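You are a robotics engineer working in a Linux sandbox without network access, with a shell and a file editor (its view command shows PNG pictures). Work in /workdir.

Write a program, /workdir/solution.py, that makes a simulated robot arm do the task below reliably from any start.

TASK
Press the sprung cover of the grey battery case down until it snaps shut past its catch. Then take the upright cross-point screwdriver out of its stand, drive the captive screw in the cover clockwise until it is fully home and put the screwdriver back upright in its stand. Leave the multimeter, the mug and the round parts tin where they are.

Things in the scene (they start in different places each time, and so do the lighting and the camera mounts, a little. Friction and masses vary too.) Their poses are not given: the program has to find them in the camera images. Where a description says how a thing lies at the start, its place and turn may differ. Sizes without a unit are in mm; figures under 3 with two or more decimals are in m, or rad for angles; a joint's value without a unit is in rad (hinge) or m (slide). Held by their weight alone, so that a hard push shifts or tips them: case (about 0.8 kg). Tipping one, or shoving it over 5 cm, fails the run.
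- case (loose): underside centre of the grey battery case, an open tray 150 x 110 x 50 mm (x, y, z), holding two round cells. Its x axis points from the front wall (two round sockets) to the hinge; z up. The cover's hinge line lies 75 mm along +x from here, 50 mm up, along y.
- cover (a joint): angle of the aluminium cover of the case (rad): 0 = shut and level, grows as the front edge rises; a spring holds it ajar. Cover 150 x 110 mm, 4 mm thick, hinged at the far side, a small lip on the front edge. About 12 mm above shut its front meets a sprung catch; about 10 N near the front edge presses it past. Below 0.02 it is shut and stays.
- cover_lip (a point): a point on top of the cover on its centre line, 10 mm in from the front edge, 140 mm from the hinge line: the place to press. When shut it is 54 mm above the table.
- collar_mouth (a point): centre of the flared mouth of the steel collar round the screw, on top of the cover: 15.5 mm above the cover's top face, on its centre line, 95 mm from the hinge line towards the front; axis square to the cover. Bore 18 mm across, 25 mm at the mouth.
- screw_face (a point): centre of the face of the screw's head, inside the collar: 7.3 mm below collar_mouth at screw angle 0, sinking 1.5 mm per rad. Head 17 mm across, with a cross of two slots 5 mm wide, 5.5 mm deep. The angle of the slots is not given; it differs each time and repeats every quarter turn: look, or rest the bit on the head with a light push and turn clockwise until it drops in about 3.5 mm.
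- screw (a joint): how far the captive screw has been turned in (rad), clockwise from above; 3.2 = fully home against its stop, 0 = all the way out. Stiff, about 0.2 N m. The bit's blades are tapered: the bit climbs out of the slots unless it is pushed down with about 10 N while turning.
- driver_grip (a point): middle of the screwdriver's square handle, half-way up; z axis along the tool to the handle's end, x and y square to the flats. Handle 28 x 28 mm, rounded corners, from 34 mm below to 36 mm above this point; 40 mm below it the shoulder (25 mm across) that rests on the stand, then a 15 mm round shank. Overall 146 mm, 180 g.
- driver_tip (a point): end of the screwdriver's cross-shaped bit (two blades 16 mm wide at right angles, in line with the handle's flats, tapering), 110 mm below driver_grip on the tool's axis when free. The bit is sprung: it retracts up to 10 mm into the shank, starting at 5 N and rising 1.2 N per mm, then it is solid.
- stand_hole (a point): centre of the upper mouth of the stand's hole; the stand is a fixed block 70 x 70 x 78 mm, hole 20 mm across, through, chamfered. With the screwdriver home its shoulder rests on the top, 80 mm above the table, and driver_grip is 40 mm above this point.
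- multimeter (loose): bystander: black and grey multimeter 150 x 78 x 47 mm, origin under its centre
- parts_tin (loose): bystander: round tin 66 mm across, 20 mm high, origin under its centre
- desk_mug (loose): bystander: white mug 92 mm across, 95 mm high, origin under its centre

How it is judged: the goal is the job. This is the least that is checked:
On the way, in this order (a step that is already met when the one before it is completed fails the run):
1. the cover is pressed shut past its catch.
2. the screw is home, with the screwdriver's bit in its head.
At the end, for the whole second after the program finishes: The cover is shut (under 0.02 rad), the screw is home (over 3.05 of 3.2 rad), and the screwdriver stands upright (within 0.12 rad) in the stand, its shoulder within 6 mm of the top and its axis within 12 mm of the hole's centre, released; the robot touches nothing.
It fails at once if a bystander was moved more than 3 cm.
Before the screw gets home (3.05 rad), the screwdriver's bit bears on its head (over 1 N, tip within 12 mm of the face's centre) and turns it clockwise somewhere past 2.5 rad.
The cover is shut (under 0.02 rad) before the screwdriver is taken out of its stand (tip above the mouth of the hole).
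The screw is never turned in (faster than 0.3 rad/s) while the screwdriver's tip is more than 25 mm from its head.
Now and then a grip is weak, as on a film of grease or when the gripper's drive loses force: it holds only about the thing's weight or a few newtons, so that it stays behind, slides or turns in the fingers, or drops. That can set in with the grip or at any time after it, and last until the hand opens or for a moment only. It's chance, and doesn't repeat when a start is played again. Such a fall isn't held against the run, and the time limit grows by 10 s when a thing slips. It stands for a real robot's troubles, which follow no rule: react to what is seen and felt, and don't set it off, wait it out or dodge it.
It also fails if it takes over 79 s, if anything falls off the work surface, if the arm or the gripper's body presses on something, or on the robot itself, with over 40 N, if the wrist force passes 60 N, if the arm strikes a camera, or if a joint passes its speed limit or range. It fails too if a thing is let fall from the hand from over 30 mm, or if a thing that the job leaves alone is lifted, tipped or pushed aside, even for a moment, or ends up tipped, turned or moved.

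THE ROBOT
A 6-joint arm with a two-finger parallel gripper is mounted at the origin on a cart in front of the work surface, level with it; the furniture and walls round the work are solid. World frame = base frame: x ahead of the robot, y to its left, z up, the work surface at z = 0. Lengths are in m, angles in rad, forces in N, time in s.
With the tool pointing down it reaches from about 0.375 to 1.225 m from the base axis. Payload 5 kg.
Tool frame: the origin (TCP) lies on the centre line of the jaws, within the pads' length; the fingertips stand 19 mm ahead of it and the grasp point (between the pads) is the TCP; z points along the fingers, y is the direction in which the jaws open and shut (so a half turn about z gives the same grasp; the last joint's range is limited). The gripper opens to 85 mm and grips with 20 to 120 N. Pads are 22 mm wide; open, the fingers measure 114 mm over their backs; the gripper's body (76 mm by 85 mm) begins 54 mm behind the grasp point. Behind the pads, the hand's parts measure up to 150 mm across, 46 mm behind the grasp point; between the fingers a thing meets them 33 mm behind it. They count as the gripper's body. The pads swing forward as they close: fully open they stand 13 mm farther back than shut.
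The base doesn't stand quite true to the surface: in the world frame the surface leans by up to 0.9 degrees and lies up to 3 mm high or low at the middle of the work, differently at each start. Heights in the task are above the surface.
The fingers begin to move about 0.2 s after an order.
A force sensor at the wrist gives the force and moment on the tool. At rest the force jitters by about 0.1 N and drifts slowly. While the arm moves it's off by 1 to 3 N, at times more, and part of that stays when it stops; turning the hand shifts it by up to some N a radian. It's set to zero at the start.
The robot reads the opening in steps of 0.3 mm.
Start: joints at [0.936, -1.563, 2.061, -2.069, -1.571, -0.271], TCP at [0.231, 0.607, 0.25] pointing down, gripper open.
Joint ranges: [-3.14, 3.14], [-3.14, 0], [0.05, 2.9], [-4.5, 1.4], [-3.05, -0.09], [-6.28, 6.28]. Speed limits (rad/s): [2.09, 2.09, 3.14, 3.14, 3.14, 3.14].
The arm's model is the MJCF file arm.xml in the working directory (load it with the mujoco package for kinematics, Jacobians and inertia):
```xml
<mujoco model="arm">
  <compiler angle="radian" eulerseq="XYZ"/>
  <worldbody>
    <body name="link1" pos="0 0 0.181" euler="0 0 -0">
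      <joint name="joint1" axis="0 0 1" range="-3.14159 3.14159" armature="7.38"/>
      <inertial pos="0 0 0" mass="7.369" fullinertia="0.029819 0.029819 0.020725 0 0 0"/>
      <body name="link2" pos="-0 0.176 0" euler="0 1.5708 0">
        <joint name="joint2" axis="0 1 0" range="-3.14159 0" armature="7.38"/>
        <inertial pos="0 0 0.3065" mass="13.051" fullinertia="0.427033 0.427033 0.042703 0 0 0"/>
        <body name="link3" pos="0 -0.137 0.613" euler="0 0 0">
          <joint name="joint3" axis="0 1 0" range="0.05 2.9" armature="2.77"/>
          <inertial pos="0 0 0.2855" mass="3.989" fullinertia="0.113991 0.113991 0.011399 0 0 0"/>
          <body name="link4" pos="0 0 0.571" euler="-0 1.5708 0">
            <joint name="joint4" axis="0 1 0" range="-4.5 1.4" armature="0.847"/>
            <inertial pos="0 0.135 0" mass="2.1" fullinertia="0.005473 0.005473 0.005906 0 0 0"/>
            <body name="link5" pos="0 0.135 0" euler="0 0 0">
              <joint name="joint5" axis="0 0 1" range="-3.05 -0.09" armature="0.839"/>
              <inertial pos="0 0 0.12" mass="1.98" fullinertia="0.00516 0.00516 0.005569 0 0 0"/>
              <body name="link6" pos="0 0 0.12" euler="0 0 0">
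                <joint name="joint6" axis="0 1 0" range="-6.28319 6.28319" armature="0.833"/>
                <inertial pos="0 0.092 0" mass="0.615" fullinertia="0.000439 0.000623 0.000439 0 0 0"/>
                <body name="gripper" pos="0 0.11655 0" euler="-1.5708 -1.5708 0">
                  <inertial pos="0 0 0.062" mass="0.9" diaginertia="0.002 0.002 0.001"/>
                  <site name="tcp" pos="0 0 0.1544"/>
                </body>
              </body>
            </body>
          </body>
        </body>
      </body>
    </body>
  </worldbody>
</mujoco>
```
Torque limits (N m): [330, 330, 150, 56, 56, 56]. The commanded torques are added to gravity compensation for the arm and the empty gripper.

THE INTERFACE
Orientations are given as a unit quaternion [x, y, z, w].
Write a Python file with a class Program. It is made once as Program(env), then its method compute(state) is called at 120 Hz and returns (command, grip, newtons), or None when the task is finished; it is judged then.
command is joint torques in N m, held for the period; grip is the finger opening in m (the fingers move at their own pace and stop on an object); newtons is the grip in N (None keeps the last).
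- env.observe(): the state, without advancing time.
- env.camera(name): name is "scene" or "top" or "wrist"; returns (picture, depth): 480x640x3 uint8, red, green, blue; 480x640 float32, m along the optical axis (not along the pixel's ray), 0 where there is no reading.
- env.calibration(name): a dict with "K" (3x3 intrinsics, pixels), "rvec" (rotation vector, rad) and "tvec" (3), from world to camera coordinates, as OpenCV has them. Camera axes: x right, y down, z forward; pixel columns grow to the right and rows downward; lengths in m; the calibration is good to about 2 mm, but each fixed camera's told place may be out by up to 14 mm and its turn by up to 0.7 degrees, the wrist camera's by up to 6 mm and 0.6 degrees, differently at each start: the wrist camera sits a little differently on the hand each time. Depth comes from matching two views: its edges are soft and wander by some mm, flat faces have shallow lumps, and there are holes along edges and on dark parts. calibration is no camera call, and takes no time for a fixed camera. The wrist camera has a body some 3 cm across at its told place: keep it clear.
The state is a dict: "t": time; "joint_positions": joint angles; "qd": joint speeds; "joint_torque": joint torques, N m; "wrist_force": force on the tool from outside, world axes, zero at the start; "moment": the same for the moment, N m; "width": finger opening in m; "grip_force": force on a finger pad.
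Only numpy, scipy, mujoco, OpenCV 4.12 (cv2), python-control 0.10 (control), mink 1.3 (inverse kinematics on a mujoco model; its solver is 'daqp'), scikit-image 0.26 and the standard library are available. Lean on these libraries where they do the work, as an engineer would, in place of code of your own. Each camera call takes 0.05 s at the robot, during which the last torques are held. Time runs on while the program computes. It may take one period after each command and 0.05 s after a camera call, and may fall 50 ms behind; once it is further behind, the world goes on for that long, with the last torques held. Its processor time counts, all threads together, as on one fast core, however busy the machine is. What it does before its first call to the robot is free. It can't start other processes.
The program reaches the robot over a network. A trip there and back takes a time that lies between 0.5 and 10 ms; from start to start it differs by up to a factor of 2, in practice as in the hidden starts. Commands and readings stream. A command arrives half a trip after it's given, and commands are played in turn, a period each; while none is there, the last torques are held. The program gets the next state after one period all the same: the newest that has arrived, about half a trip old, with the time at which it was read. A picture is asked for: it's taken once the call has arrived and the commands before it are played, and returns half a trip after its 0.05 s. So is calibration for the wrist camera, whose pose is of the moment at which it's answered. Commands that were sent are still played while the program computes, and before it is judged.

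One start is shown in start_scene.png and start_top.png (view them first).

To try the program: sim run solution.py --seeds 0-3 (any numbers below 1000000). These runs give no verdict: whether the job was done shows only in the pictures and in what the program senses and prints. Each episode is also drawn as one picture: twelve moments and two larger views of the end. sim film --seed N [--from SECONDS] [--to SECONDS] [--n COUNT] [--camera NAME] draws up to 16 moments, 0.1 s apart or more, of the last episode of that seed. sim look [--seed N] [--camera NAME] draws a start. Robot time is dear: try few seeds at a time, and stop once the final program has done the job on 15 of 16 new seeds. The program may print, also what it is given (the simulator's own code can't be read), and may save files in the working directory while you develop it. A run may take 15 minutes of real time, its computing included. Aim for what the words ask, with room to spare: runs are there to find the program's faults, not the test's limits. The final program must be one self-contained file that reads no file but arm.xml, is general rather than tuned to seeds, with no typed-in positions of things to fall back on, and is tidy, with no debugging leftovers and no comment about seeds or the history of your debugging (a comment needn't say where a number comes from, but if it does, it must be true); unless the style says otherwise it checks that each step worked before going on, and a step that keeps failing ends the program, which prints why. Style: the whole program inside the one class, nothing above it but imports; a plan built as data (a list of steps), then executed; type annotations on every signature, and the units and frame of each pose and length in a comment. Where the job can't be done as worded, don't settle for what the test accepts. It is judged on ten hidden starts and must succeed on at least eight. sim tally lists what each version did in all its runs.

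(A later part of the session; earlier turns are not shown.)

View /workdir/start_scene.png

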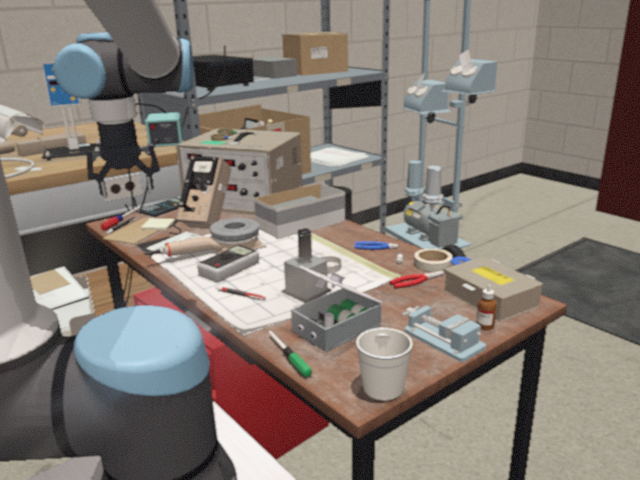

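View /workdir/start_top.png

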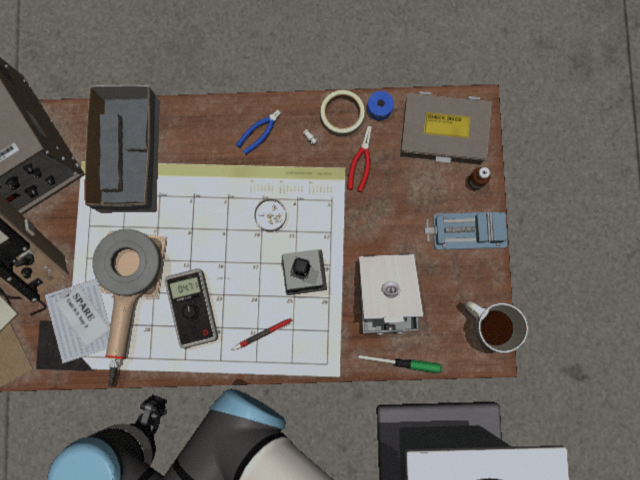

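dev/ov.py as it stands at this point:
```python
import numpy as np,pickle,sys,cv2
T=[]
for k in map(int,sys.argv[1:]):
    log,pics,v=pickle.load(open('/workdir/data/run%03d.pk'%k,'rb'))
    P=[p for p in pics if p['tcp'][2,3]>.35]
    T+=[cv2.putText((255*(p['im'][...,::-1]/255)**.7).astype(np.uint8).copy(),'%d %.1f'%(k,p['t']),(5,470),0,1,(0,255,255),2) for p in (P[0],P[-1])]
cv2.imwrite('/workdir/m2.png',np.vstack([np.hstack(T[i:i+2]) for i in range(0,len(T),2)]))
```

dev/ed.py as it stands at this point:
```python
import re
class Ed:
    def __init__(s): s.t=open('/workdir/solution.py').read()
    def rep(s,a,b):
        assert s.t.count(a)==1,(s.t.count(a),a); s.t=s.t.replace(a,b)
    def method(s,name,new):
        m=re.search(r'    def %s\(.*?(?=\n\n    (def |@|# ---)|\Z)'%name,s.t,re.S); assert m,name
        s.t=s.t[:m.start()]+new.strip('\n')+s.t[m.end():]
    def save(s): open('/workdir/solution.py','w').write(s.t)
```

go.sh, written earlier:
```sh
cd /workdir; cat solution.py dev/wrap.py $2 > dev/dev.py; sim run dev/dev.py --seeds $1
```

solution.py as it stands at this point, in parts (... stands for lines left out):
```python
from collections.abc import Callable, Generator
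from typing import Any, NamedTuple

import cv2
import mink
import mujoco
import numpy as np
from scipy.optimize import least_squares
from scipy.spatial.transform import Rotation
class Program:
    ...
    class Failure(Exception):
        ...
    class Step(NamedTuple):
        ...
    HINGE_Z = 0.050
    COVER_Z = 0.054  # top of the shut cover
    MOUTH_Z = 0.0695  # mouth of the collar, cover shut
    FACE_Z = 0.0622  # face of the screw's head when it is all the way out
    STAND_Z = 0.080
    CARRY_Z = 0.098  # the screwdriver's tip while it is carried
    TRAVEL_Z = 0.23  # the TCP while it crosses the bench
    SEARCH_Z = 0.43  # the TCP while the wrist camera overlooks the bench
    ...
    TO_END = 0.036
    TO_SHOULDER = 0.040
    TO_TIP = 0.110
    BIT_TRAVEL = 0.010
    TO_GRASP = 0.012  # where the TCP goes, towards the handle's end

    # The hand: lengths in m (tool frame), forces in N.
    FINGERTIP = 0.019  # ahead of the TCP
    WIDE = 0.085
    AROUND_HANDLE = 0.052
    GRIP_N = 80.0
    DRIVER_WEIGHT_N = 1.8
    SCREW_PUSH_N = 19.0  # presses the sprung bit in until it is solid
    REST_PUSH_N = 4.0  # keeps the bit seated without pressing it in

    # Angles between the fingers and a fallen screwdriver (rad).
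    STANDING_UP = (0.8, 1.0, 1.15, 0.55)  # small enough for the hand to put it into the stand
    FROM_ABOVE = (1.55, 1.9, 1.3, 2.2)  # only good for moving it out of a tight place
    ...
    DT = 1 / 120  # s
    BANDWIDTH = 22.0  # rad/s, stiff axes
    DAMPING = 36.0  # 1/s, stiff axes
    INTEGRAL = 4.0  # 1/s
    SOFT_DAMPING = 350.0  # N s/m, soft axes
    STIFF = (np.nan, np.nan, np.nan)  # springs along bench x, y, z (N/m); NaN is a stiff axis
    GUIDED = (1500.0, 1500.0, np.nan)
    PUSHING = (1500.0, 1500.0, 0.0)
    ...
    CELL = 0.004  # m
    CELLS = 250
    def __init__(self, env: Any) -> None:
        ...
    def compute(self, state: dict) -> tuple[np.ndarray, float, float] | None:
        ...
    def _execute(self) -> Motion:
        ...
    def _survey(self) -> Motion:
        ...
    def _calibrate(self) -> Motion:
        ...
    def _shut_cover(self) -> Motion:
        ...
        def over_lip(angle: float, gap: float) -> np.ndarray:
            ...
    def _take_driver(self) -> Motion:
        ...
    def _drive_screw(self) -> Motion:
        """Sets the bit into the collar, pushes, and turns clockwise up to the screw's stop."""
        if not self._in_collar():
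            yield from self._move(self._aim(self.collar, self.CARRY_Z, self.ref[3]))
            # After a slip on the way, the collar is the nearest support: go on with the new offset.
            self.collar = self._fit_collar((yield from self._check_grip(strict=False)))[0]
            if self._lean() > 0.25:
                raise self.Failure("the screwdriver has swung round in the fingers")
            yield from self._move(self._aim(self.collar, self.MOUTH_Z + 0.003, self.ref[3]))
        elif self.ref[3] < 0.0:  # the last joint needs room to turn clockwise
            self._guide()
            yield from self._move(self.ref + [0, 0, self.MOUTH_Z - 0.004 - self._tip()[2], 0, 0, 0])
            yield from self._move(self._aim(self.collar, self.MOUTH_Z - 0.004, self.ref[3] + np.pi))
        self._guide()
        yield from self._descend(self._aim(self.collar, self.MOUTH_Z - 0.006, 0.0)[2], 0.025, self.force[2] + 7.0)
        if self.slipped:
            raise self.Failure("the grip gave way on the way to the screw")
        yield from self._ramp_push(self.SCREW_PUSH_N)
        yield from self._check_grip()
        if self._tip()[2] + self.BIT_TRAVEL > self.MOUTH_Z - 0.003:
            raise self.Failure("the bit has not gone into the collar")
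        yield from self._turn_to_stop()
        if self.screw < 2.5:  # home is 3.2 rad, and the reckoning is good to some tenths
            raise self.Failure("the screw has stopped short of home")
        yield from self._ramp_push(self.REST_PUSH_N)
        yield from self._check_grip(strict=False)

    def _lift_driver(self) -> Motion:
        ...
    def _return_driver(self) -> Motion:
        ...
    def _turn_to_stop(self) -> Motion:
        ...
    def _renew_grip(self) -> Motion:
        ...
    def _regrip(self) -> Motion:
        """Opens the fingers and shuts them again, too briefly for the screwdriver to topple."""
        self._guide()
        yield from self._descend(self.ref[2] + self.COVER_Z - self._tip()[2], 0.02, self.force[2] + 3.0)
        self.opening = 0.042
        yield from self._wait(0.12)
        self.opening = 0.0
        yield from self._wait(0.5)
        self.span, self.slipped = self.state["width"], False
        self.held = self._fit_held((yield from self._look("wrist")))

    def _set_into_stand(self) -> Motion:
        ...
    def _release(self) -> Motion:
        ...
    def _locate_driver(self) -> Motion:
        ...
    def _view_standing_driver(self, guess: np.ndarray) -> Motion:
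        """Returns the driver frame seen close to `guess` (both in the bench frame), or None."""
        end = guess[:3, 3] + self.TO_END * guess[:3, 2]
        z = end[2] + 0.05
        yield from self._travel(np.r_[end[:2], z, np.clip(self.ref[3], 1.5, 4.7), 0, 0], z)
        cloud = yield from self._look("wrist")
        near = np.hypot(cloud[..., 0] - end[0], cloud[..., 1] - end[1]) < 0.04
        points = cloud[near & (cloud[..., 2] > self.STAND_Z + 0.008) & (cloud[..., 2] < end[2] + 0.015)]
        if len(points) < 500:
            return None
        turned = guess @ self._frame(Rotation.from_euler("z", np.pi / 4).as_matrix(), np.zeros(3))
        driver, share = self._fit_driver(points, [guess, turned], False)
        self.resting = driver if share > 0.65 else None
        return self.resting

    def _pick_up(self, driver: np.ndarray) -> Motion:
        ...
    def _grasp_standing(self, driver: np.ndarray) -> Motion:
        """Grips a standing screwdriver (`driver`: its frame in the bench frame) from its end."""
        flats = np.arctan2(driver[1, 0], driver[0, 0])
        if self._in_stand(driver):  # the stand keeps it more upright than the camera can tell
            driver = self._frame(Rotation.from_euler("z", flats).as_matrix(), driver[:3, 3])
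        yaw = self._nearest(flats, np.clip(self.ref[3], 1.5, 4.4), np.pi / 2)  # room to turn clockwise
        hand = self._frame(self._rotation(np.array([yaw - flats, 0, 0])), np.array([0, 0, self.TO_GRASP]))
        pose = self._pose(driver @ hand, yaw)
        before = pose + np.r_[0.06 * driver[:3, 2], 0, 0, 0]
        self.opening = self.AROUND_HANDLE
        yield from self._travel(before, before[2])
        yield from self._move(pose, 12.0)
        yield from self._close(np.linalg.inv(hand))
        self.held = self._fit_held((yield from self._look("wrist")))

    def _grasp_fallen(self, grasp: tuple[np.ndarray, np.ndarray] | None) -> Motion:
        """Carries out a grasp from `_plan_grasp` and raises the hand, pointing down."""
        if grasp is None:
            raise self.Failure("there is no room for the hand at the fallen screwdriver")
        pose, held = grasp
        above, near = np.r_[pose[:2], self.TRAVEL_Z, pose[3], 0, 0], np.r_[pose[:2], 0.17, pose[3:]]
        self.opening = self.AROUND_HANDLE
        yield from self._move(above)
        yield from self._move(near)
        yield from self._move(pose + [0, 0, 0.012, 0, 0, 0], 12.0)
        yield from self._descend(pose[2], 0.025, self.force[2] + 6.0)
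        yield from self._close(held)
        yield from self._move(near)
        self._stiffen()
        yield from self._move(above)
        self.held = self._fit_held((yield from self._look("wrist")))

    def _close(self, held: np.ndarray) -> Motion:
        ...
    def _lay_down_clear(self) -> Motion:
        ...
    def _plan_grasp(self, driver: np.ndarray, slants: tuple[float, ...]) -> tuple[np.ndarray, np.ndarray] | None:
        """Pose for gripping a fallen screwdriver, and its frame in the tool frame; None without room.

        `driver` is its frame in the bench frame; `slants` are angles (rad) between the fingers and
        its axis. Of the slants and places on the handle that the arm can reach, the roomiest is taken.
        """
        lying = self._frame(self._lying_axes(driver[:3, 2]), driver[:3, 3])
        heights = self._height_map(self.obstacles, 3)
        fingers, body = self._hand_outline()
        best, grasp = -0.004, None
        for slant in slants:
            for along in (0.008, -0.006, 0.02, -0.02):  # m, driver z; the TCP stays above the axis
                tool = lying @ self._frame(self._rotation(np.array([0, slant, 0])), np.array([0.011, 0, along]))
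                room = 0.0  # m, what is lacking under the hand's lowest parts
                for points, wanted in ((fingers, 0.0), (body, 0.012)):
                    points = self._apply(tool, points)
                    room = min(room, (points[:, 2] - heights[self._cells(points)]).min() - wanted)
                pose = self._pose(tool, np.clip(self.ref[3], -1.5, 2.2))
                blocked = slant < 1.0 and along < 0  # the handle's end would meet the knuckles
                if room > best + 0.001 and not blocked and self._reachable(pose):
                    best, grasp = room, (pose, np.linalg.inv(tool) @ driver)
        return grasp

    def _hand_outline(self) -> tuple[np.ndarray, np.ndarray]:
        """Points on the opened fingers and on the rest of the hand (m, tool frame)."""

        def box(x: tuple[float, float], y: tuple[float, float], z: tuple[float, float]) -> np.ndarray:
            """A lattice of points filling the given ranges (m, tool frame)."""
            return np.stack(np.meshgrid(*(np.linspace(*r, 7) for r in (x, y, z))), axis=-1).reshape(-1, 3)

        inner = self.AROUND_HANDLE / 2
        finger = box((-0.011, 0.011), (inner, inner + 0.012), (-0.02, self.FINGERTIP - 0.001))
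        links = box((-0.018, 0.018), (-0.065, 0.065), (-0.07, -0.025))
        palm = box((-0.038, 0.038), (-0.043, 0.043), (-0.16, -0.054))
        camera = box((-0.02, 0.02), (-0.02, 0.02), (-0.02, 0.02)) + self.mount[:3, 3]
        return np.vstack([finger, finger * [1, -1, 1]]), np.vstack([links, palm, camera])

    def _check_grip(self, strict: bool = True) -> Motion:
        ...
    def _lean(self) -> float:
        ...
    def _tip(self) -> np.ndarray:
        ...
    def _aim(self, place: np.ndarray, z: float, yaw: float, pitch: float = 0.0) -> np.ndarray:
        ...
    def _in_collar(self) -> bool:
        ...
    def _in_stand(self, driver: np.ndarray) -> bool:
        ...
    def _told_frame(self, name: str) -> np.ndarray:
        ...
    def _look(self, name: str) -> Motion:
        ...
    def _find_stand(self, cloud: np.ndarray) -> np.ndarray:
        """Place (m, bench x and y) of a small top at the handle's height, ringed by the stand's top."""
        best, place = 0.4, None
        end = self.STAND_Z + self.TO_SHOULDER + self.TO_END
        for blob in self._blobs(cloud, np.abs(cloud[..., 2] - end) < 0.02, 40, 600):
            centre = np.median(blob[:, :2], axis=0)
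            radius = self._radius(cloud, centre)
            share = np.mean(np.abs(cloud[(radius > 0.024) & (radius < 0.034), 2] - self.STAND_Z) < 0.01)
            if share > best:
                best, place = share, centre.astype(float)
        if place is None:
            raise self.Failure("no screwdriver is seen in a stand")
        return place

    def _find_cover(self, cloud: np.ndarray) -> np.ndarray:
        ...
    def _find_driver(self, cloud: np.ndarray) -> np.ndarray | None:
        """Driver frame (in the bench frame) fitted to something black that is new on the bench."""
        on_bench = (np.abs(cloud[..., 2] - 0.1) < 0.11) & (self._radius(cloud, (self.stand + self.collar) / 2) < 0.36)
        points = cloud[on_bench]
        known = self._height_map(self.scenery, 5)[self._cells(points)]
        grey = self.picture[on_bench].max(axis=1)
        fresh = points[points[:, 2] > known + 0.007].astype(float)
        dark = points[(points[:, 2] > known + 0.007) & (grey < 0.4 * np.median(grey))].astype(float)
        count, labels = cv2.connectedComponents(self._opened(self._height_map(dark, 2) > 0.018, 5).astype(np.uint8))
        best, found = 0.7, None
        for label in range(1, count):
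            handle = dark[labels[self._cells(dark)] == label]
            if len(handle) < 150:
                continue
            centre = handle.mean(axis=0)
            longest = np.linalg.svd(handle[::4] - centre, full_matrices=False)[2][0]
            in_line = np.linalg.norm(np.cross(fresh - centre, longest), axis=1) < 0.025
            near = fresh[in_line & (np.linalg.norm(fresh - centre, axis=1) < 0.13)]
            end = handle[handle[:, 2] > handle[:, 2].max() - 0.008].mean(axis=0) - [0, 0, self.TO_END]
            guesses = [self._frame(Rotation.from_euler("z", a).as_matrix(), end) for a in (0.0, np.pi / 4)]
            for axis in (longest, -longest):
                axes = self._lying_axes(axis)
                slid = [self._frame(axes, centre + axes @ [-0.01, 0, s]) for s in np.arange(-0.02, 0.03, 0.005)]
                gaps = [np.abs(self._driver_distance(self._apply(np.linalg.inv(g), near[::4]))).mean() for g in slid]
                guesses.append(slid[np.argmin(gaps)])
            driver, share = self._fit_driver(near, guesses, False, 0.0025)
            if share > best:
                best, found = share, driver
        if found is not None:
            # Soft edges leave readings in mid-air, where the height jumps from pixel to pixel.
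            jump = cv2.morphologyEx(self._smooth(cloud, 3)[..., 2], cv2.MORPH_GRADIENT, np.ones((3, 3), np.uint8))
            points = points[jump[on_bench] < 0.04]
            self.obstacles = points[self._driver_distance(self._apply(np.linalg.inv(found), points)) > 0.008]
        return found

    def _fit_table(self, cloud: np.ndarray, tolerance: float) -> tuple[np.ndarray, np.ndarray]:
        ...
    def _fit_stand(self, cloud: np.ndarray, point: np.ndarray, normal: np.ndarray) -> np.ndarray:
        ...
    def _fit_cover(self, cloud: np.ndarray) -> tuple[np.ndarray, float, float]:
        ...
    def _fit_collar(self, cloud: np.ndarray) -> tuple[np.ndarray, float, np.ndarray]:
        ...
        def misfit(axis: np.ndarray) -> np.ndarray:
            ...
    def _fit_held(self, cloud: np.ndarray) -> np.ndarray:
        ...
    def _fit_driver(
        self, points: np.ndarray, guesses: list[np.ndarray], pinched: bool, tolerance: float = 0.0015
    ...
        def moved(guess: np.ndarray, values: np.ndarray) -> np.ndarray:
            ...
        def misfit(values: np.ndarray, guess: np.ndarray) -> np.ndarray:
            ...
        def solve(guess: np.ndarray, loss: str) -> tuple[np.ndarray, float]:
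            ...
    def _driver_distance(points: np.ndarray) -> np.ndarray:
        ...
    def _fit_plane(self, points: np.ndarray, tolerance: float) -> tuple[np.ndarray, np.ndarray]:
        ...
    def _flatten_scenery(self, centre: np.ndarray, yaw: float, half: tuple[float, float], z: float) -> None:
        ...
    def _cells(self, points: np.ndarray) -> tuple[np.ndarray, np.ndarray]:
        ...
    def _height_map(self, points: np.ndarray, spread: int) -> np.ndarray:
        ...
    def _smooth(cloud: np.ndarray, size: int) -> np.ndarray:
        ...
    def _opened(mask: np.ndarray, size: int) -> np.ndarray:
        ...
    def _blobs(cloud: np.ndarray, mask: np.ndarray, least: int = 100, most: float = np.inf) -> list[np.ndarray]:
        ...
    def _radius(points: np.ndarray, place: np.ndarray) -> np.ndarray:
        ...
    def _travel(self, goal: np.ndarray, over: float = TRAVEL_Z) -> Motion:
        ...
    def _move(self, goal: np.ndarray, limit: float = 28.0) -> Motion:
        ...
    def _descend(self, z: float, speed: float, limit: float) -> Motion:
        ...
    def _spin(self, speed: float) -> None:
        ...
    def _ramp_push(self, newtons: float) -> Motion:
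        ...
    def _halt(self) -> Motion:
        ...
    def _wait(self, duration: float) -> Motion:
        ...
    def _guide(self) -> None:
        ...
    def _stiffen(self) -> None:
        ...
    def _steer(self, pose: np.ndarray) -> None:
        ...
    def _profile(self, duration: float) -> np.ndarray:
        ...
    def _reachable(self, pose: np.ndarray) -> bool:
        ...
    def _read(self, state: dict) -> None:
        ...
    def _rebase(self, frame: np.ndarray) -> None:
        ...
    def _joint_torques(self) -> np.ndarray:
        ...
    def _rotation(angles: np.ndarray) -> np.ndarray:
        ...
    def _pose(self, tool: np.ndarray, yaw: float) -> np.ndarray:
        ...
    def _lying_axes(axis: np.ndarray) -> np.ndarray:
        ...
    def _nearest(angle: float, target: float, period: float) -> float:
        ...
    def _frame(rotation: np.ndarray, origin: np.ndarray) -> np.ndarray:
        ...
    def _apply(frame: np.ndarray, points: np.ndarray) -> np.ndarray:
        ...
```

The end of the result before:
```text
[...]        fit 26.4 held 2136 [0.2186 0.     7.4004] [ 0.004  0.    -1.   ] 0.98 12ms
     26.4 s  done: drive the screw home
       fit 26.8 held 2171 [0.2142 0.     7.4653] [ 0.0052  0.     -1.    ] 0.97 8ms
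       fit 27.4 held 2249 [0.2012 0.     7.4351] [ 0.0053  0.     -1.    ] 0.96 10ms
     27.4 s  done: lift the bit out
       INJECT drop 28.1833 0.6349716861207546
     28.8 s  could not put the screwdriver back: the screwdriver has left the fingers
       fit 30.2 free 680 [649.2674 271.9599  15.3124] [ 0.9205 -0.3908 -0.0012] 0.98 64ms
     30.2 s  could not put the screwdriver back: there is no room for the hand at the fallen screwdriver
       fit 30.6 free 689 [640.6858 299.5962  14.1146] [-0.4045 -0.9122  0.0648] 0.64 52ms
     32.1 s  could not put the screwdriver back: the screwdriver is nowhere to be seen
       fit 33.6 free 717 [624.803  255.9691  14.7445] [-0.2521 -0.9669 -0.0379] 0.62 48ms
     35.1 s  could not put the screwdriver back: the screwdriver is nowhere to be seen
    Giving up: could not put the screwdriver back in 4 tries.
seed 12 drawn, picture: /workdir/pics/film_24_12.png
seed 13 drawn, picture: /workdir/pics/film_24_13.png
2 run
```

```bash
cd /workdir; python dev/ov.py 15; sim film --seed 10 --from 19 --to 34 --n 16
```

View /workdir/m2.png

View /workdir/pics/part_3_10.png

```text
picture: /workdir/pics/part_3_10.png
```

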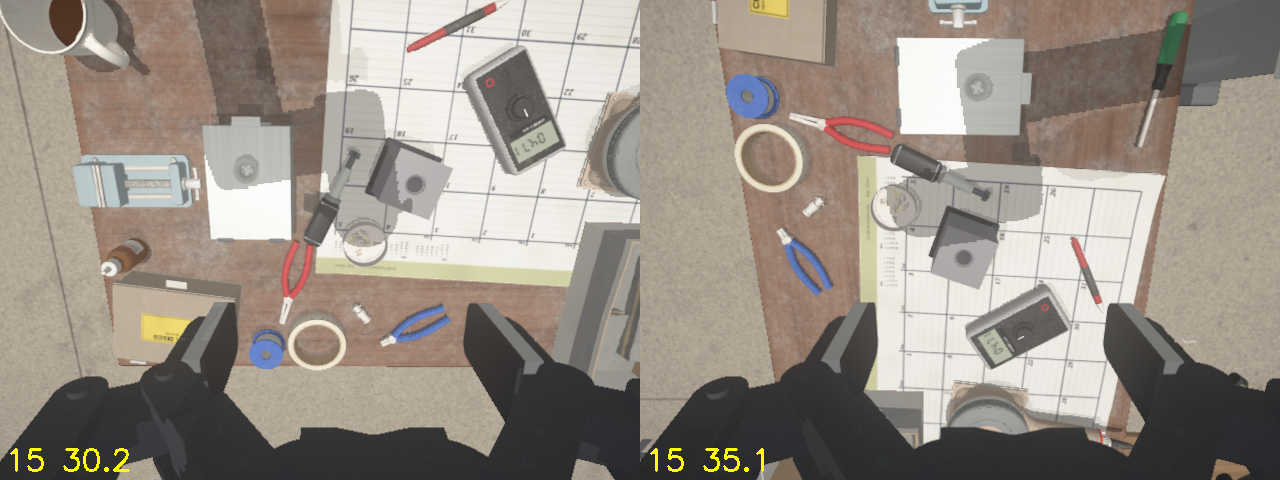

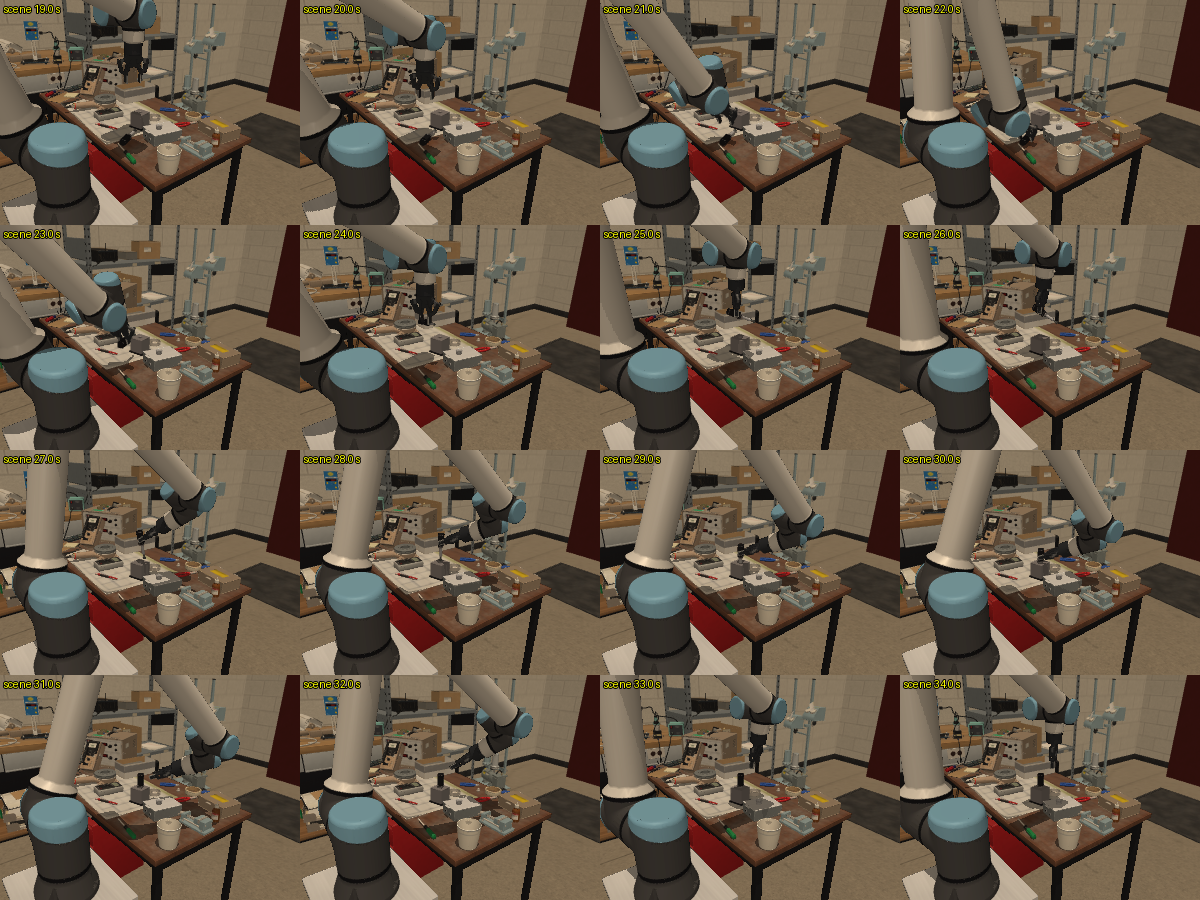

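```bash
cd /workdir; cat > dev/e5.py <<'E'
from ed import Ed
e=Ed()
e.rep("AROUND_HANDLE = 0.052","AROUND_HANDLE = 0.044")
e.rep("self.opening = 0.042","self.opening = self.AROUND_HANDLE")
e.rep("grey < 0.4 * np.median(grey)","grey < 0.6 * np.median(grey)")
e.rep("""            return np.stack(np.meshgrid(*(np.linspace(*r, 7) for r in (x, y, z))), axis=-1).reshape(-1, 3)
""","""            ticks = (np.linspace(low, high, int((high - low) / 0.006) + 2) for low, high in (x, y, z))
            return np.stack(np.meshgrid(*ticks), axis=-1).reshape(-1, 3)
""")
e.rep("""        links = box((-0.018, 0.018), (-0.065, 0.065), (-0.07, -0.025))
""","""        knuckles = box((-0.018, 0.018), (-inner - 0.025, inner + 0.025), (-0.04, -0.025))
        links = box((-0.018, 0.018), (-0.068, 0.068), (-0.075, -0.04))
""")
e.rep("np.vstack([links, palm, camera])","np.vstack([knuckles, links, palm, camera])")
e.rep("heights = self._height_map(self.obstacles, 3)","heights = self._height_map(self.obstacles, 1)")
e.rep("(body, 0.012)","(body, 0.008)")
e.rep("np.r_[end[:2], z, np.clip(self.ref[3], 1.5, 4.7), 0, 0]","np.r_[end[:2], z, self.ref[3], 0, 0]")
e.rep("np.clip(self.ref[3], 1.5, 4.4), np.pi / 2)  # room","np.clip(self.ref[3], 0.8, 4.4), np.pi / 2)  # room")
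e.rep("if self.screw < 2.5:","if self.screw < 2.8:")
e.save()
E
python dev/e5.py; sed -i '/if q is/,$d' dev/offfind.py; python dev/offfind.py 2 9 10 11 12 13 14 15
```

```text
2 27.9 (array([0.406, 0.04 , 0.025]), array([-0.4  , -0.847, -0.35 ])) 0.24
      None 0.07
      [ 0.412  0.054  0.042  1.13   0.271 -0.   ] 0.13
2 28.3 (array([0.407, 0.041, 0.025]), array([-0.394, -0.851, -0.348])) 0.32
      None 0.08
      [0.413 0.054 0.042 1.137 0.274 0.   ] 0.12
2 28.7 (array([0.406, 0.041, 0.025]), array([-0.424, -0.837, -0.345])) 0.35
      None 0.09
      [0.412 0.055 0.042 1.102 0.277 0.   ] 0.11
9 17.1 (array([0.437, 0.055, 0.011]), array([-0.185, -0.013,  0.983])) 0.21
9 17.5 (array([0.436, 0.05 , 0.011]), array([0.146, 0.06 , 0.987])) 0.45
9 25.3 (array([0.437, 0.055, 0.011]), array([-0.152, -0.007,  0.988])) 0.42
10 17.6 None 0.05
10 21.2 None 0.04
10 24.9 None 0.04
10 28.5 None 0.04
10 30.1 None 0.05
11 17.5 (array([0.595, 0.096, 0.06 ]), array([0.861, 0.023, 0.507])) 0.29
      [ 0.606  0.097  0.08   3.168 -0.239  0.   ] 0.16
      [0.606 0.097 0.08  3.168 0.511 0.   ] 0.11
11 23.7 (array([0.595, 0.096, 0.061]), array([0.858, 0.026, 0.512])) 0.26
      [ 0.606  0.097  0.081  3.172 -0.233  0.   ] 0.12
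      [0.606 0.097 0.081 3.172 0.517 0.   ] 0.13
11 30.7 (array([0.595, 0.097, 0.061]), array([0.858, 0.018, 0.514])) 0.27
      [ 0.596  0.097  0.074  3.162 -0.231  0.   ] 0.1
      [0.606 0.097 0.081 3.162 0.519 0.   ] 0.14
12 17.6 (array([0.382, 0.254, 0.014]), array([-0.876, -0.482,  0.012])) 0.3
      [ 0.388  0.257  0.025  0.503 -0.409 -0.   ] 0.33
      [ 0.375  0.251  0.025  0.503 -0.009  0.   ] 0.03
13 17.2 (array([0.601, 0.274, 0.015]), array([ 0.965, -0.261,  0.008])) 0.24
      [ 0.608  0.272  0.026  2.877 -0.763  0.   ] 0.11
      [ 0.608  0.272  0.026  2.877 -0.013  0.   ] 0.13
14 29.1 (array([0.371, 0.318, 0.015]), array([-0.997, -0.076,  0.013])) 0.3
      [ 0.363  0.318  0.026  0.077 -0.757 -0.   ] 0.13
      [ 0.363  0.318  0.026  0.077 -0.007 -0.   ] 0.13
15 30.2 (array([0.649, 0.271, 0.015]), array([ 0.908, -0.42 ,  0.009])) 0.24
      None 0.06
      None 0.05
15 30.6 (array([0.649, 0.271, 0.015]), array([ 0.907, -0.421,  0.011])) 0.36
      None 0.08
      None 0.07
15 32.1 (array([0.648, 0.272, 0.016]), array([ 0.907, -0.42 ,  0.01 ])) 0.34
      None 0.08
      None 0.06
15 33.6 (array([0.649, 0.272, 0.015]), array([ 0.911, -0.413,  0.004])) 0.34
      None 0.08
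      None 0.08
15 35.1 (array([0.648, 0.272, 0.015]), array([ 0.91 , -0.416,  0.008])) 0.35
      None 0.08
      None 0.08
```

```bash
cd /workdir; cat > dev/e6.py <<'E'
from ed import Ed
e=Ed()
e.rep("""            guesses = [self._frame(Rotation.from_euler("z", a).as_matrix(), end) for a in (0.0, np.pi / 4)]
""","""            turns = (0.0, np.pi / 4) if end[2] > self.TO_TIP - 0.02 else ()  # high enough to be standing
            guesses = [self._frame(Rotation.from_euler("z", turn).as_matrix(), end) for turn in turns]
""")
e.rep("            if share > best:\n                best, found","            if share > best and driver[2, 3] - self.TO_TIP * driver[2, 2] > -0.01:  # tip not under the bench\n                best, found")
e.save()
E
python dev/e6.py; cp dev/offfind.py dev/o2.py; cat >> dev/o2.py <<'E'
        if k==15:
            import matplotlib; matplotlib.use('agg'); import matplotlib.pyplot as plt
            o=p.obstacles[p._radius(p.obstacles,d[:2,3])<.09]; L=p._frame(p._lying_axes(d[:3,2]),d[:3,3]); l=p._apply(np.linalg.inv(L),o); i=np.argsort(o[:,2])
            plt.figure(figsize=(10,9)); plt.scatter(l[i,2]*1e3,l[i,1]*1e3,c=o[i,2]*1e3,s=14,cmap='turbo',vmax=60); plt.colorbar(); plt.grid(); plt.savefig('m.png'); break
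E
python dev/o2.py 9 15
```

View /workdir/m.png

```text
9 17.1 None 0.1
9 17.5 (array([0.459, 0.042, 0.03 ]), array([-0.91 ,  0.403,  0.102])) 0.2
      None 0.06
      [ 0.478  0.033  0.039 -0.417  0.081  0.   ] 0.11
9 25.3 None 0.17
15 30.2 (array([0.649, 0.271, 0.015]), array([ 0.908, -0.42 ,  0.009])) 0.18
      None 0.06
      None 0.05
```

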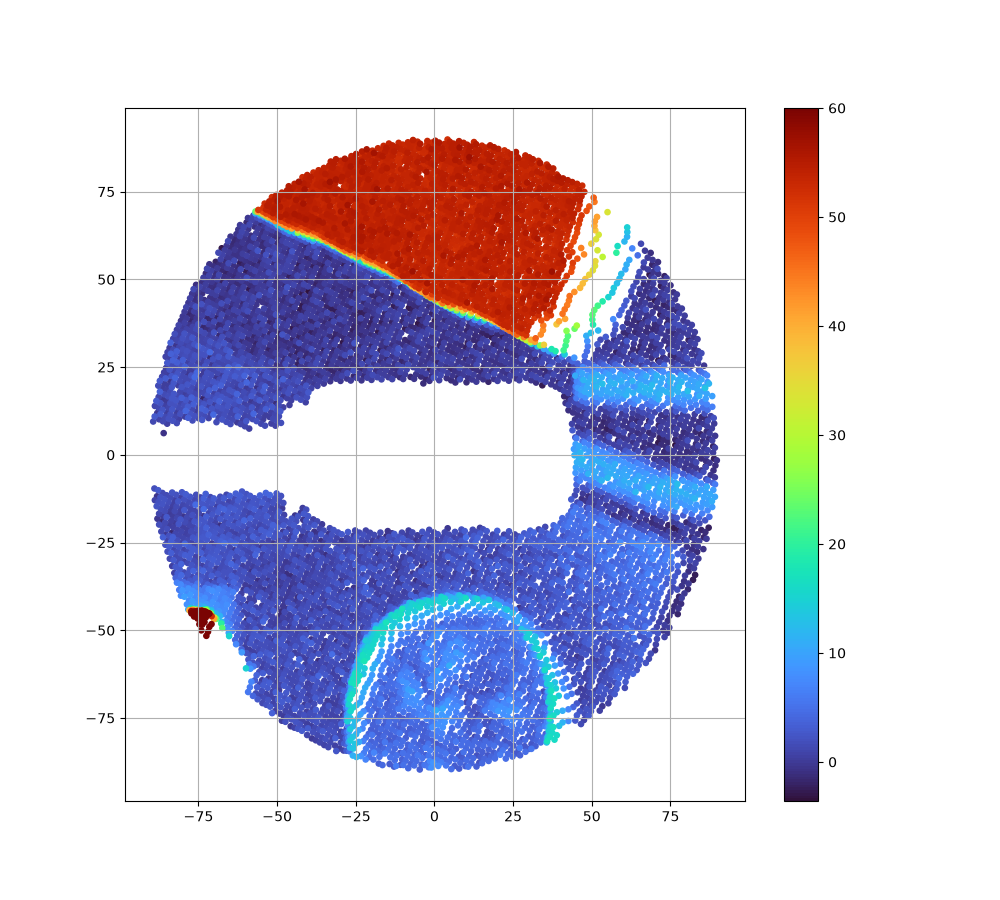

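```bash
cd /workdir; cat > dev/e7.py <<'E'
from ed import Ed
e=Ed()
e.rep("""            for along in (0.008, -0.006, 0.02, -0.02):  # m, driver z; the TCP stays above the axis
                tool = lying @ self._frame(self._rotation(np.array([0, slant, 0])), np.array([0.011, 0, along]))
""","""            # The TCP's place (m): above the screwdriver's axis, and along it towards the handle's end.
            for above, along in product((0.011, 0.018), (0.008, -0.006, 0.02, -0.023)):
                tool = lying @ self._frame(self._rotation(np.array([0, slant, 0])), np.array([above, 0, along]))
""")
e.rep("from typing","from itertools import product\nfrom typing")
e.rep("""            if share > best and driver[2, 3] - self.TO_TIP * driver[2, 2] > -0.01:  # tip not under the bench
""","""            local = self._apply(np.linalg.inv(driver), near)
            on_shank = (local[:, 2] < -0.05) & (self._driver_distance(local) < 0.003)
            if share > best and (driver[2, 3] > self.TO_TIP - 0.02 or on_shank.sum() > 30):
""")
e.save()
E
python dev/e7.py; python dev/offfind.py 2 9 11 12 13 14 15 | cut -c1-110
cat dev/h_drop2.py | sed 's/^BACK=False//' > dev/h_reloc.py; cat >> dev/h_reloc.py <<'E'
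    def _plan_grasp(s,d,sl):
        if not hasattr(s,'_pg'): s._pg=1; return None
        r=super()._plan_grasp(d,sl); print('   plan',r and r[0]); return r
BACK=False
E
cat > dev/h_stay.py <<'E'
    def _lift_driver(s):
        s._n=getattr(s,'_n',0)+1
        if s._n in (1,3): s._t0=s.state['t']+.0; print('   INJECT stay',s._t0); yield from s._wait(.25)
        yield from super()._lift_driver()
    def _read(s,st):
        if hasattr(s,'_t0') and st['t']<s._t0+1.1 and s.held is not None and st['width']>.02: st=dict(st,grip_force=80.)
        super()._read(st)
    def compute(s,st,_c=compute):
        if hasattr(s,'_t0') and st['t']<s._t0+1.1: st=dict(st,grip_force=80.)
        return _c(s,st)
    def _hook(s,r,st):
        if hasattr(s,'_t0') and st['t']<s._t0+.75 and r[1]==0: return r[0],.0295,r[2]
        return r
E
sh dev/go.sh 14-15 dev/h_reloc.py | grep -v "collar \["; sh dev/go.sh 16-17 dev/h_stay.py | grep -v "collar \["
```

```text
2 27.9 (array([0.406, 0.04 , 0.025]), array([-0.4  , -0.847, -0.35 ])) 0.21
      None 0.11
      [ 0.414  0.056  0.043  1.13   0.271 -0.   ] 0.14
2 28.3 (array([0.407, 0.041, 0.025]), array([-0.394, -0.851, -0.348])) 0.21
      None 0.1
      [0.414 0.057 0.043 1.137 0.274 0.   ] 0.14
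2 28.7 (array([0.406, 0.041, 0.025]), array([-0.424, -0.837, -0.345])) 0.29
      None 0.12
      [0.414 0.057 0.043 1.102 0.277 0.   ] 0.12
9 17.1 None 0.08
9 17.5 None 0.08
9 25.3 None 0.09
11 17.5 (array([0.595, 0.096, 0.06 ]), array([0.861, 0.023, 0.507])) 0.22
      [ 0.606  0.097  0.08   3.168 -0.239  0.   ] 0.19
      [0.606 0.097 0.08  3.168 0.511 0.   ] 0.12
11 23.7 (array([0.595, 0.096, 0.061]), array([0.858, 0.026, 0.512])) 0.24
      [ 0.606  0.097  0.081  3.172 -0.233  0.   ] 0.19
      [0.606 0.097 0.081 3.172 0.517 0.   ] 0.09
11 30.7 (array([0.595, 0.097, 0.061]), array([0.858, 0.018, 0.514])) 0.22
      [ 0.596  0.097  0.074  3.162 -0.231  0.   ] 0.11
      [0.606 0.097 0.081 3.162 0.519 0.   ] 0.13
12 17.6 (array([0.382, 0.254, 0.014]), array([-0.876, -0.482,  0.012])) 0.19
      [ 0.388  0.257  0.032  0.503 -0.409 -0.   ] 0.38
      [ 0.375  0.251  0.025  0.503 -0.009  0.   ] 0.03
13 17.2 (array([0.601, 0.274, 0.015]), array([ 0.965, -0.261,  0.007])) 0.19
      [ 0.608  0.272  0.026  2.877 -0.763  0.   ] 0.1
      [ 0.608  0.272  0.026  2.877 -0.013  0.   ] 0.1
14 29.1 (array([0.371, 0.318, 0.015]), array([-0.997, -0.077,  0.013])) 0.18
      [ 0.363  0.318  0.026  0.077 -0.757 -0.   ] 0.14
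      [ 0.363  0.318  0.026  0.077 -0.007  0.   ] 0.14
15 30.2 (array([0.649, 0.271, 0.015]), array([ 0.908, -0.42 ,  0.009])) 0.24
      None 0.11
      None 0.11
15 30.6 (array([0.649, 0.271, 0.015]), array([ 0.907, -0.421,  0.011])) 0.2
      None 0.1
      [ 0.644  0.274  0.033  2.707  0.34  -0.   ] 0.14
15 32.1 (array([0.648, 0.272, 0.016]), array([ 0.908, -0.419,  0.01 ])) 0.21
      None 0.1
      [0.642 0.275 0.034 2.709 0.339 0.   ] 0.15
15 33.6 (array([0.649, 0.272, 0.015]), array([ 0.911, -0.413,  0.004])) 0.22
      None 0.1
      [0.643 0.274 0.033 2.716 0.333 0.   ] 0.15
15 35.1 (array([0.648, 0.272, 0.015]), array([ 0.91 , -0.416,  0.008])) 0.2
      None 0.11
      [ 0.627  0.282  0.033  2.713 -0.013  0.   ] 0.19
seed 14: ran (38.7 s, 0.13 s of it while the program computed)
  peaks (forces smoothed over 0.04 s; joint_speed as a share of its limit): {'wrist_N': 23.28, 'joint_speed': 0.73}
  printed:
    /workdir/data/run016.pk
      0.1 s  done: find the case and the stand
      4.0 s  done: calibrate the wrist's sensors
     11.1 s  done: shut the cover
       fit 12.5 free 4396 [448.5968 520.4603 118.7512] [ 0.0045 -0.0026  1.    ] 0.94 24ms
       fit 14.4 held 1878 [ 0.3502  0.     11.9552] [-0.0046  0.     -1.    ] 0.97 11ms
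       fit 15.1 held 2044 [ 0.2634  0.     11.9698] [ 0.0004  0.     -1.    ] 0.95 8ms
     15.1 s  done: take the screwdriver
       INJECT drop 15.9083 0.36247463229040544
     16.5 s  could not drive the screw home: the screwdriver has left the fingers
       fit 18.1 free 898 [461.9829 391.1632 111.0244] [-0.0002  0.0155  0.9999] 0.93 52ms
       fit 19.2 free 4131 [461.382  391.0884 110.826 ] [0.008  0.0009 1.    ] 0.94 31ms
       fit 20.8 held 1805 [-0.5242  0.     12.0819] [-0.0004  0.     -1.    ] 0.96 12ms
       fit 21.6 held 2008 [-0.6391  0.     12.1251] [ 0.0036  0.     -1.    ] 0.97 12ms
       fit 23.0 held 2070 [-0.5694  0.     12.1124] [ 0.0068  0.     -1.    ] 0.93 8ms
       fit 24.9 held 1935 [-0.557   0.     12.0085] [ 0.0025  0.     -1.    ] 0.98 8ms
             the screw stopped at 0.30 N m, reckoned 3.88 rad in
       fit 30.6 held 1946 [-0.6447  0.     12.0985] [ 0.0049  0.     -1.    ] 0.97 8ms
     30.6 s  done: drive the screw home
       fit 31.0 held 1979 [-0.6064  0.     12.1276] [ 0.003  0.    -1.   ] 0.98 8ms
       fit 31.5 held 2049 [-0.6071  0.     12.0441] [ 0.0059  0.     -1.    ] 0.95 7ms
     31.5 s  done: lift the bit out
       fit 33.6 held 2124 [-0.6026  0.     12.0208] [ 0.009  0.    -1.   ] 0.95 4ms
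       fit 35.7 held 1850 [-0.4951  0.     12.1291] [-0.0028  0.     -1.    ] 0.98 4ms
       fit 37.3 free 4372 [449.2938 519.8225 118.8349] [-0.0025 -0.0106  0.9999] 0.95 22ms
     37.3 s  done: put the screwdriver back
seed 15: ran (64.76 s, 0.15 s of it while the program computed)
  peaks (forces smoothed over 0.04 s; joint_speed as a share of its limit): {'wrist_N': 23.79, 'joint_speed': 0.85}
  printed:
    /workdir/data/run017.pk
      0.1 s  done: find the case and the stand
      4.2 s  done: calibrate the wrist's sensors
     11.4 s  done: shut the cover
       fit 12.5 free 4001 [485.8338 451.191  118.7474] [-0.0323  0.0083  0.9994] 0.91 24ms
       fit 14.1 held 1899 [ 0.4435  0.     12.3307] [-0.0078  0.     -1.    ] 0.97 16ms
       fit 14.8 held 2085 [ 0.3216  0.     12.3408] [-0.0013  0.     -1.    ] 0.96 11ms
     14.8 s  done: take the screwdriver
       INJECT drop 15.5 0.3404990402103807
     16.1 s  could not drive the screw home: the screwdriver has left the fingers
       fit 17.9 free 2112 [374.3412 347.2481  16.1213] [-0.9006 -0.4346  0.007 ] 0.97 36ms
       plan [ 0.3672  0.3438  0.0272  0.4496 -0.0138  0.    ]
       fit 23.9 held 4396 [ 5.3796 -0.     12.5468] [-0.9998  0.     -0.021 ] 0.88 12ms
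       plan [ 0.478   0.3003  0.025   0.4496 -0.7708  0.    ]
       fit 29.1 free 1615 [484.9389 304.6609  16.2336] [-0.8987 -0.4385  0.0105] 0.94 36ms
       plan [ 0.4779  0.3012  0.0273  0.4539 -0.7603  0.    ]
       fit 35.6 held 3063 [-0.3082 -0.     16.9217] [-0.7216  0.     -0.6923] 0.92 12ms
       fit 38.4 held 3046 [-0.3356 -0.     16.7915] [-0.722   0.     -0.6919] 0.93 5ms
       fit 40.5 held 2123 [-0.225  -0.     16.8384] [-0.7227  0.     -0.6911] 0.96 12ms
       fit 44.1 free 4164 [487.0358 449.8651 118.633 ] [0.0202 0.0254 0.9995] 0.9 28ms
       fit 46.7 held 1840 [-0.6049  0.     12.3323] [-0.0033  0.     -1.    ] 0.96 12ms
       fit 47.4 held 2087 [-0.6382  0.     12.2658] [ 0.0011  0.     -1.    ] 0.96 8ms
       fit 49.1 held 2166 [-0.6727  0.     12.263 ] [ 0.0006  0.     -1.    ] 0.95 9ms
       fit 51.0 held 2043 [-0.6392  0.     12.2019] [-0.0008  0.     -1.    ] 0.96 8ms
             the screw stopped at 0.31 N m, reckoned 3.68 rad in
       fit 57.1 held 2028 [-0.5821  0.     12.1852] [-0.0006  0.     -1.    ] 0.97 8ms
     57.1 s  done: drive the screw home
       fit 57.4 held 2050 [-0.5641  0.     12.23  ] [-0.0004  0.     -1.    ] 0.98 4ms
       fit 58.0 held 2164 [-0.5798  0.     12.2801] [-0.0014  0.     -1.    ] 0.96 8ms
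     58.0 s  done: lift the bit out
       fit 59.7 held 2108 [-0.6549  0.     12.3558] [ 0.0034  0.     -1.    ] 0.95 12ms
       fit 61.8 held 1931 [-0.4981  0.     12.2128] [-0.006  0.    -1.   ] 0.95 8ms
       fit 63.3 free 4209 [486.6335 451.0065 118.7627] [0.0149 0.0041 0.9999] 0.94 22ms
     63.3 s  done: put the screwdriver back
seed 14 drawn, picture: /workdir/pics/film_26_14.png
seed 15 drawn, picture: /workdir/pics/film_26_15.png
2 run
seed 16: ran (38.68 s, 0.13 s of it while the program computed)
  peaks (forces smoothed over 0.04 s; joint_speed as a share of its limit): {'wrist_N': 22.96, 'joint_speed': 0.72}
  printed:
    /workdir/data/run018.pk
      0.1 s  done: find the case and the stand
      4.5 s  done: calibrate the wrist's sensors
     11.7 s  done: shut the cover
       fit 12.9 free 4361 [564.4705 413.3217 119.0282] [0.0043 0.013  0.9999] 0.94 24ms
       fit 14.9 held 1900 [ 0.2913  0.     11.9677] [-0.0076  0.     -1.    ] 0.98 8ms
       INJECT stay 14.9333
       fit 15.9 held 654 [-0.6933  0.     14.0345] [-0.0942  0.     -0.9956] 0.4 28ms
       fit 15.9 held 654 [ 3.8326  0.     24.7283] [-0.0382  0.     -0.9993] 0.57 68ms
     15.9 s  could not take the screwdriver: the screwdriver slipped as it was lifted
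     16.0 s  could not take the screwdriver: the screwdriver has left the fingers
       fit 17.5 free 1120 [565.0483 413.8369 119.3354] [0.033  0.0129 0.9994] 0.98 24ms
       fit 18.7 free 4479 [565.0257 412.7039 118.9889] [ 0.009  -0.0125  0.9999] 0.91 24ms
       fit 20.5 held 1901 [ 0.0291  0.     11.9274] [-0.0092  0.     -1.    ] 0.97 12ms
       fit 21.3 held 2136 [-0.0706  0.     12.0823] [ 0.0017  0.     -1.    ] 0.94 10ms
     21.3 s  done: take the screwdriver
       fit 23.1 held 2152 [-0.0276  0.     11.926 ] [ 0.0007  0.     -1.    ] 0.97 12ms
       fit 25.0 held 2063 [-0.0064  0.     12.0118] [-0.005  0.    -1.   ] 0.97 8ms
             the screw stopped at 0.30 N m, reckoned 3.63 rad in
       fit 29.4 held 2036 [-0.0895  0.     11.9671] [-0.0004  0.     -1.    ] 0.97 12ms
     29.4 s  done: drive the screw home
       INJECT stay 29.3667
       fit 30.0 held 1834 [-0.1319  0.     21.0287] [ 0.0012  0.     -1.    ] 0.97 11ms
     30.0 s  could not lift the bit out: the grip is weak (the screwdriver moved 9 mm and 0.00 rad)
       fit 30.3 held 1840 [-0.1962  0.     21.0597] [ 0.0015  0.     -1.    ] 0.98 8ms
       fit 31.1 held 1817 [-1.9235  0.     22.4185] [-0.0145  0.     -0.9999] 0.97 8ms
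       fit 31.4 held 1806 [-1.8976  0.     22.4879] [-0.0141  0.     -0.9999] 0.97 8ms
       fit 32.0 held 1821 [-1.9313  0.     22.5693] [-0.0121  0.     -0.9999] 0.94 8ms
     32.0 s  done: lift the bit out
       fit 33.8 held 1854 [-1.9547  0.     22.5152] [-0.0116  0.     -0.9999] 0.95 12ms
       fit 35.9 held 1637 [-1.8403  0.     22.5164] [-0.0148  0.     -0.9999] 0.97 8ms
       fit 37.2 free 4483 [564.542  412.6071 118.8959] [0.0227 0.0063 0.9997] 0.91 20ms
     37.2 s  done: put the screwdriver back
seed 17: ran (40.1 s, 0.21 s of it while the program computed)
  peaks (forces smoothed over 0.04 s; joint_speed as a share of its limit): {'wrist_N': 21.81, 'joint_speed': 0.72}
  printed:
    /workdir/data/run019.pk
      0.1 s  done: find the case and the stand
      4.3 s  done: calibrate the wrist's sensors
     11.6 s  done: shut the cover
       fit 12.9 free 3967 [529.8483 434.2393 119.2635] [0.0056 0.0104 0.9999] 0.91 14ms
       fit 14.7 held 1897 [ 0.2208  0.     11.762 ] [-0.0028  0.     -1.    ] 0.98 12ms
       INJECT stay 14.6917
       fit 15.7 held 550 [-4.7907  0.     23.3873] [-0.2271  0.     -0.9739] 0.47 24ms
       fit 15.7 held 550 [ 4.9835  0.     24.3844] [-0.0269  0.     -0.9996] 0.53 64ms
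     15.7 s  could not take the screwdriver: the screwdriver slipped as it was lifted
     15.8 s  could not take the screwdriver: the screwdriver has left the fingers
       fit 17.7 free 1071 [532.03   434.4595 118.942 ] [-0.0059  0.0212  0.9998] 0.98 64ms
       fit 18.9 free 3954 [530.7523 433.7461 119.2006] [ 0.0062 -0.0153  0.9999] 0.9 28ms
       fit 20.6 held 1823 [ 0.0541  0.     11.832 ] [-0.0046  0.     -1.    ] 0.98 8ms
       fit 21.3 held 2092 [-0.0395  0.     11.8016] [ 0.0009  0.     -1.    ] 0.94 4ms
     21.3 s  done: take the screwdriver
       fit 23.2 held 2021 [ 0.0226  0.     11.8128] [ 0.0023  0.     -1.    ] 0.95 8ms
       fit 25.1 held 2037 [ 0.0398  0.     11.7018] [-0.0057  0.     -1.    ] 0.97 8ms
             the screw stopped at 0.30 N m, reckoned 3.61 rad in
       fit 30.7 held 2013 [-0.0597  0.     11.7816] [ 0.0004  0.     -1.    ] 0.97 8ms
     30.7 s  done: drive the screw home
       INJECT stay 30.725
       fit 31.4 held 1730 [-0.3762  0.     20.8061] [ 0.009  0.    -1.   ] 0.96 15ms
     31.4 s  could not lift the bit out: the grip is weak (the screwdriver moved 9 mm and 0.01 rad)
       fit 31.6 held 1676 [-0.424   0.     20.8152] [ 0.0116  0.     -0.9999] 0.96 8ms
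       fit 32.5 held 1707 [-3.3945  0.     21.8618] [-0.0137  0.     -0.9999] 0.98 12ms
       fit 32.8 held 1685 [-3.3688  0.     21.8427] [-0.0107  0.     -0.9999] 0.97 11ms
       fit 33.4 held 1692 [-3.4266  0.     21.749 ] [-0.0086  0.     -1.    ] 0.96 8ms
     33.4 s  done: lift the bit out
       fit 35.3 held 1791 [-3.4053  0.     21.7888] [-0.0113  0.     -0.9999] 0.95 7ms
       fit 37.3 held 1588 [-3.3354  0.     21.916 ] [-0.0178  0.     -0.9998] 0.97 8ms
       fit 38.7 free 3756 [529.44   434.0536 119.3409] [-0.0013 -0.0031  1.    ] 0.91 20ms
     38.7 s  done: put the screwdriver back
seed 16 drawn, picture: /workdir/pics/film_28_16.png
seed 17 drawn, picture: /workdir/pics/film_28_17.png
2 run
```

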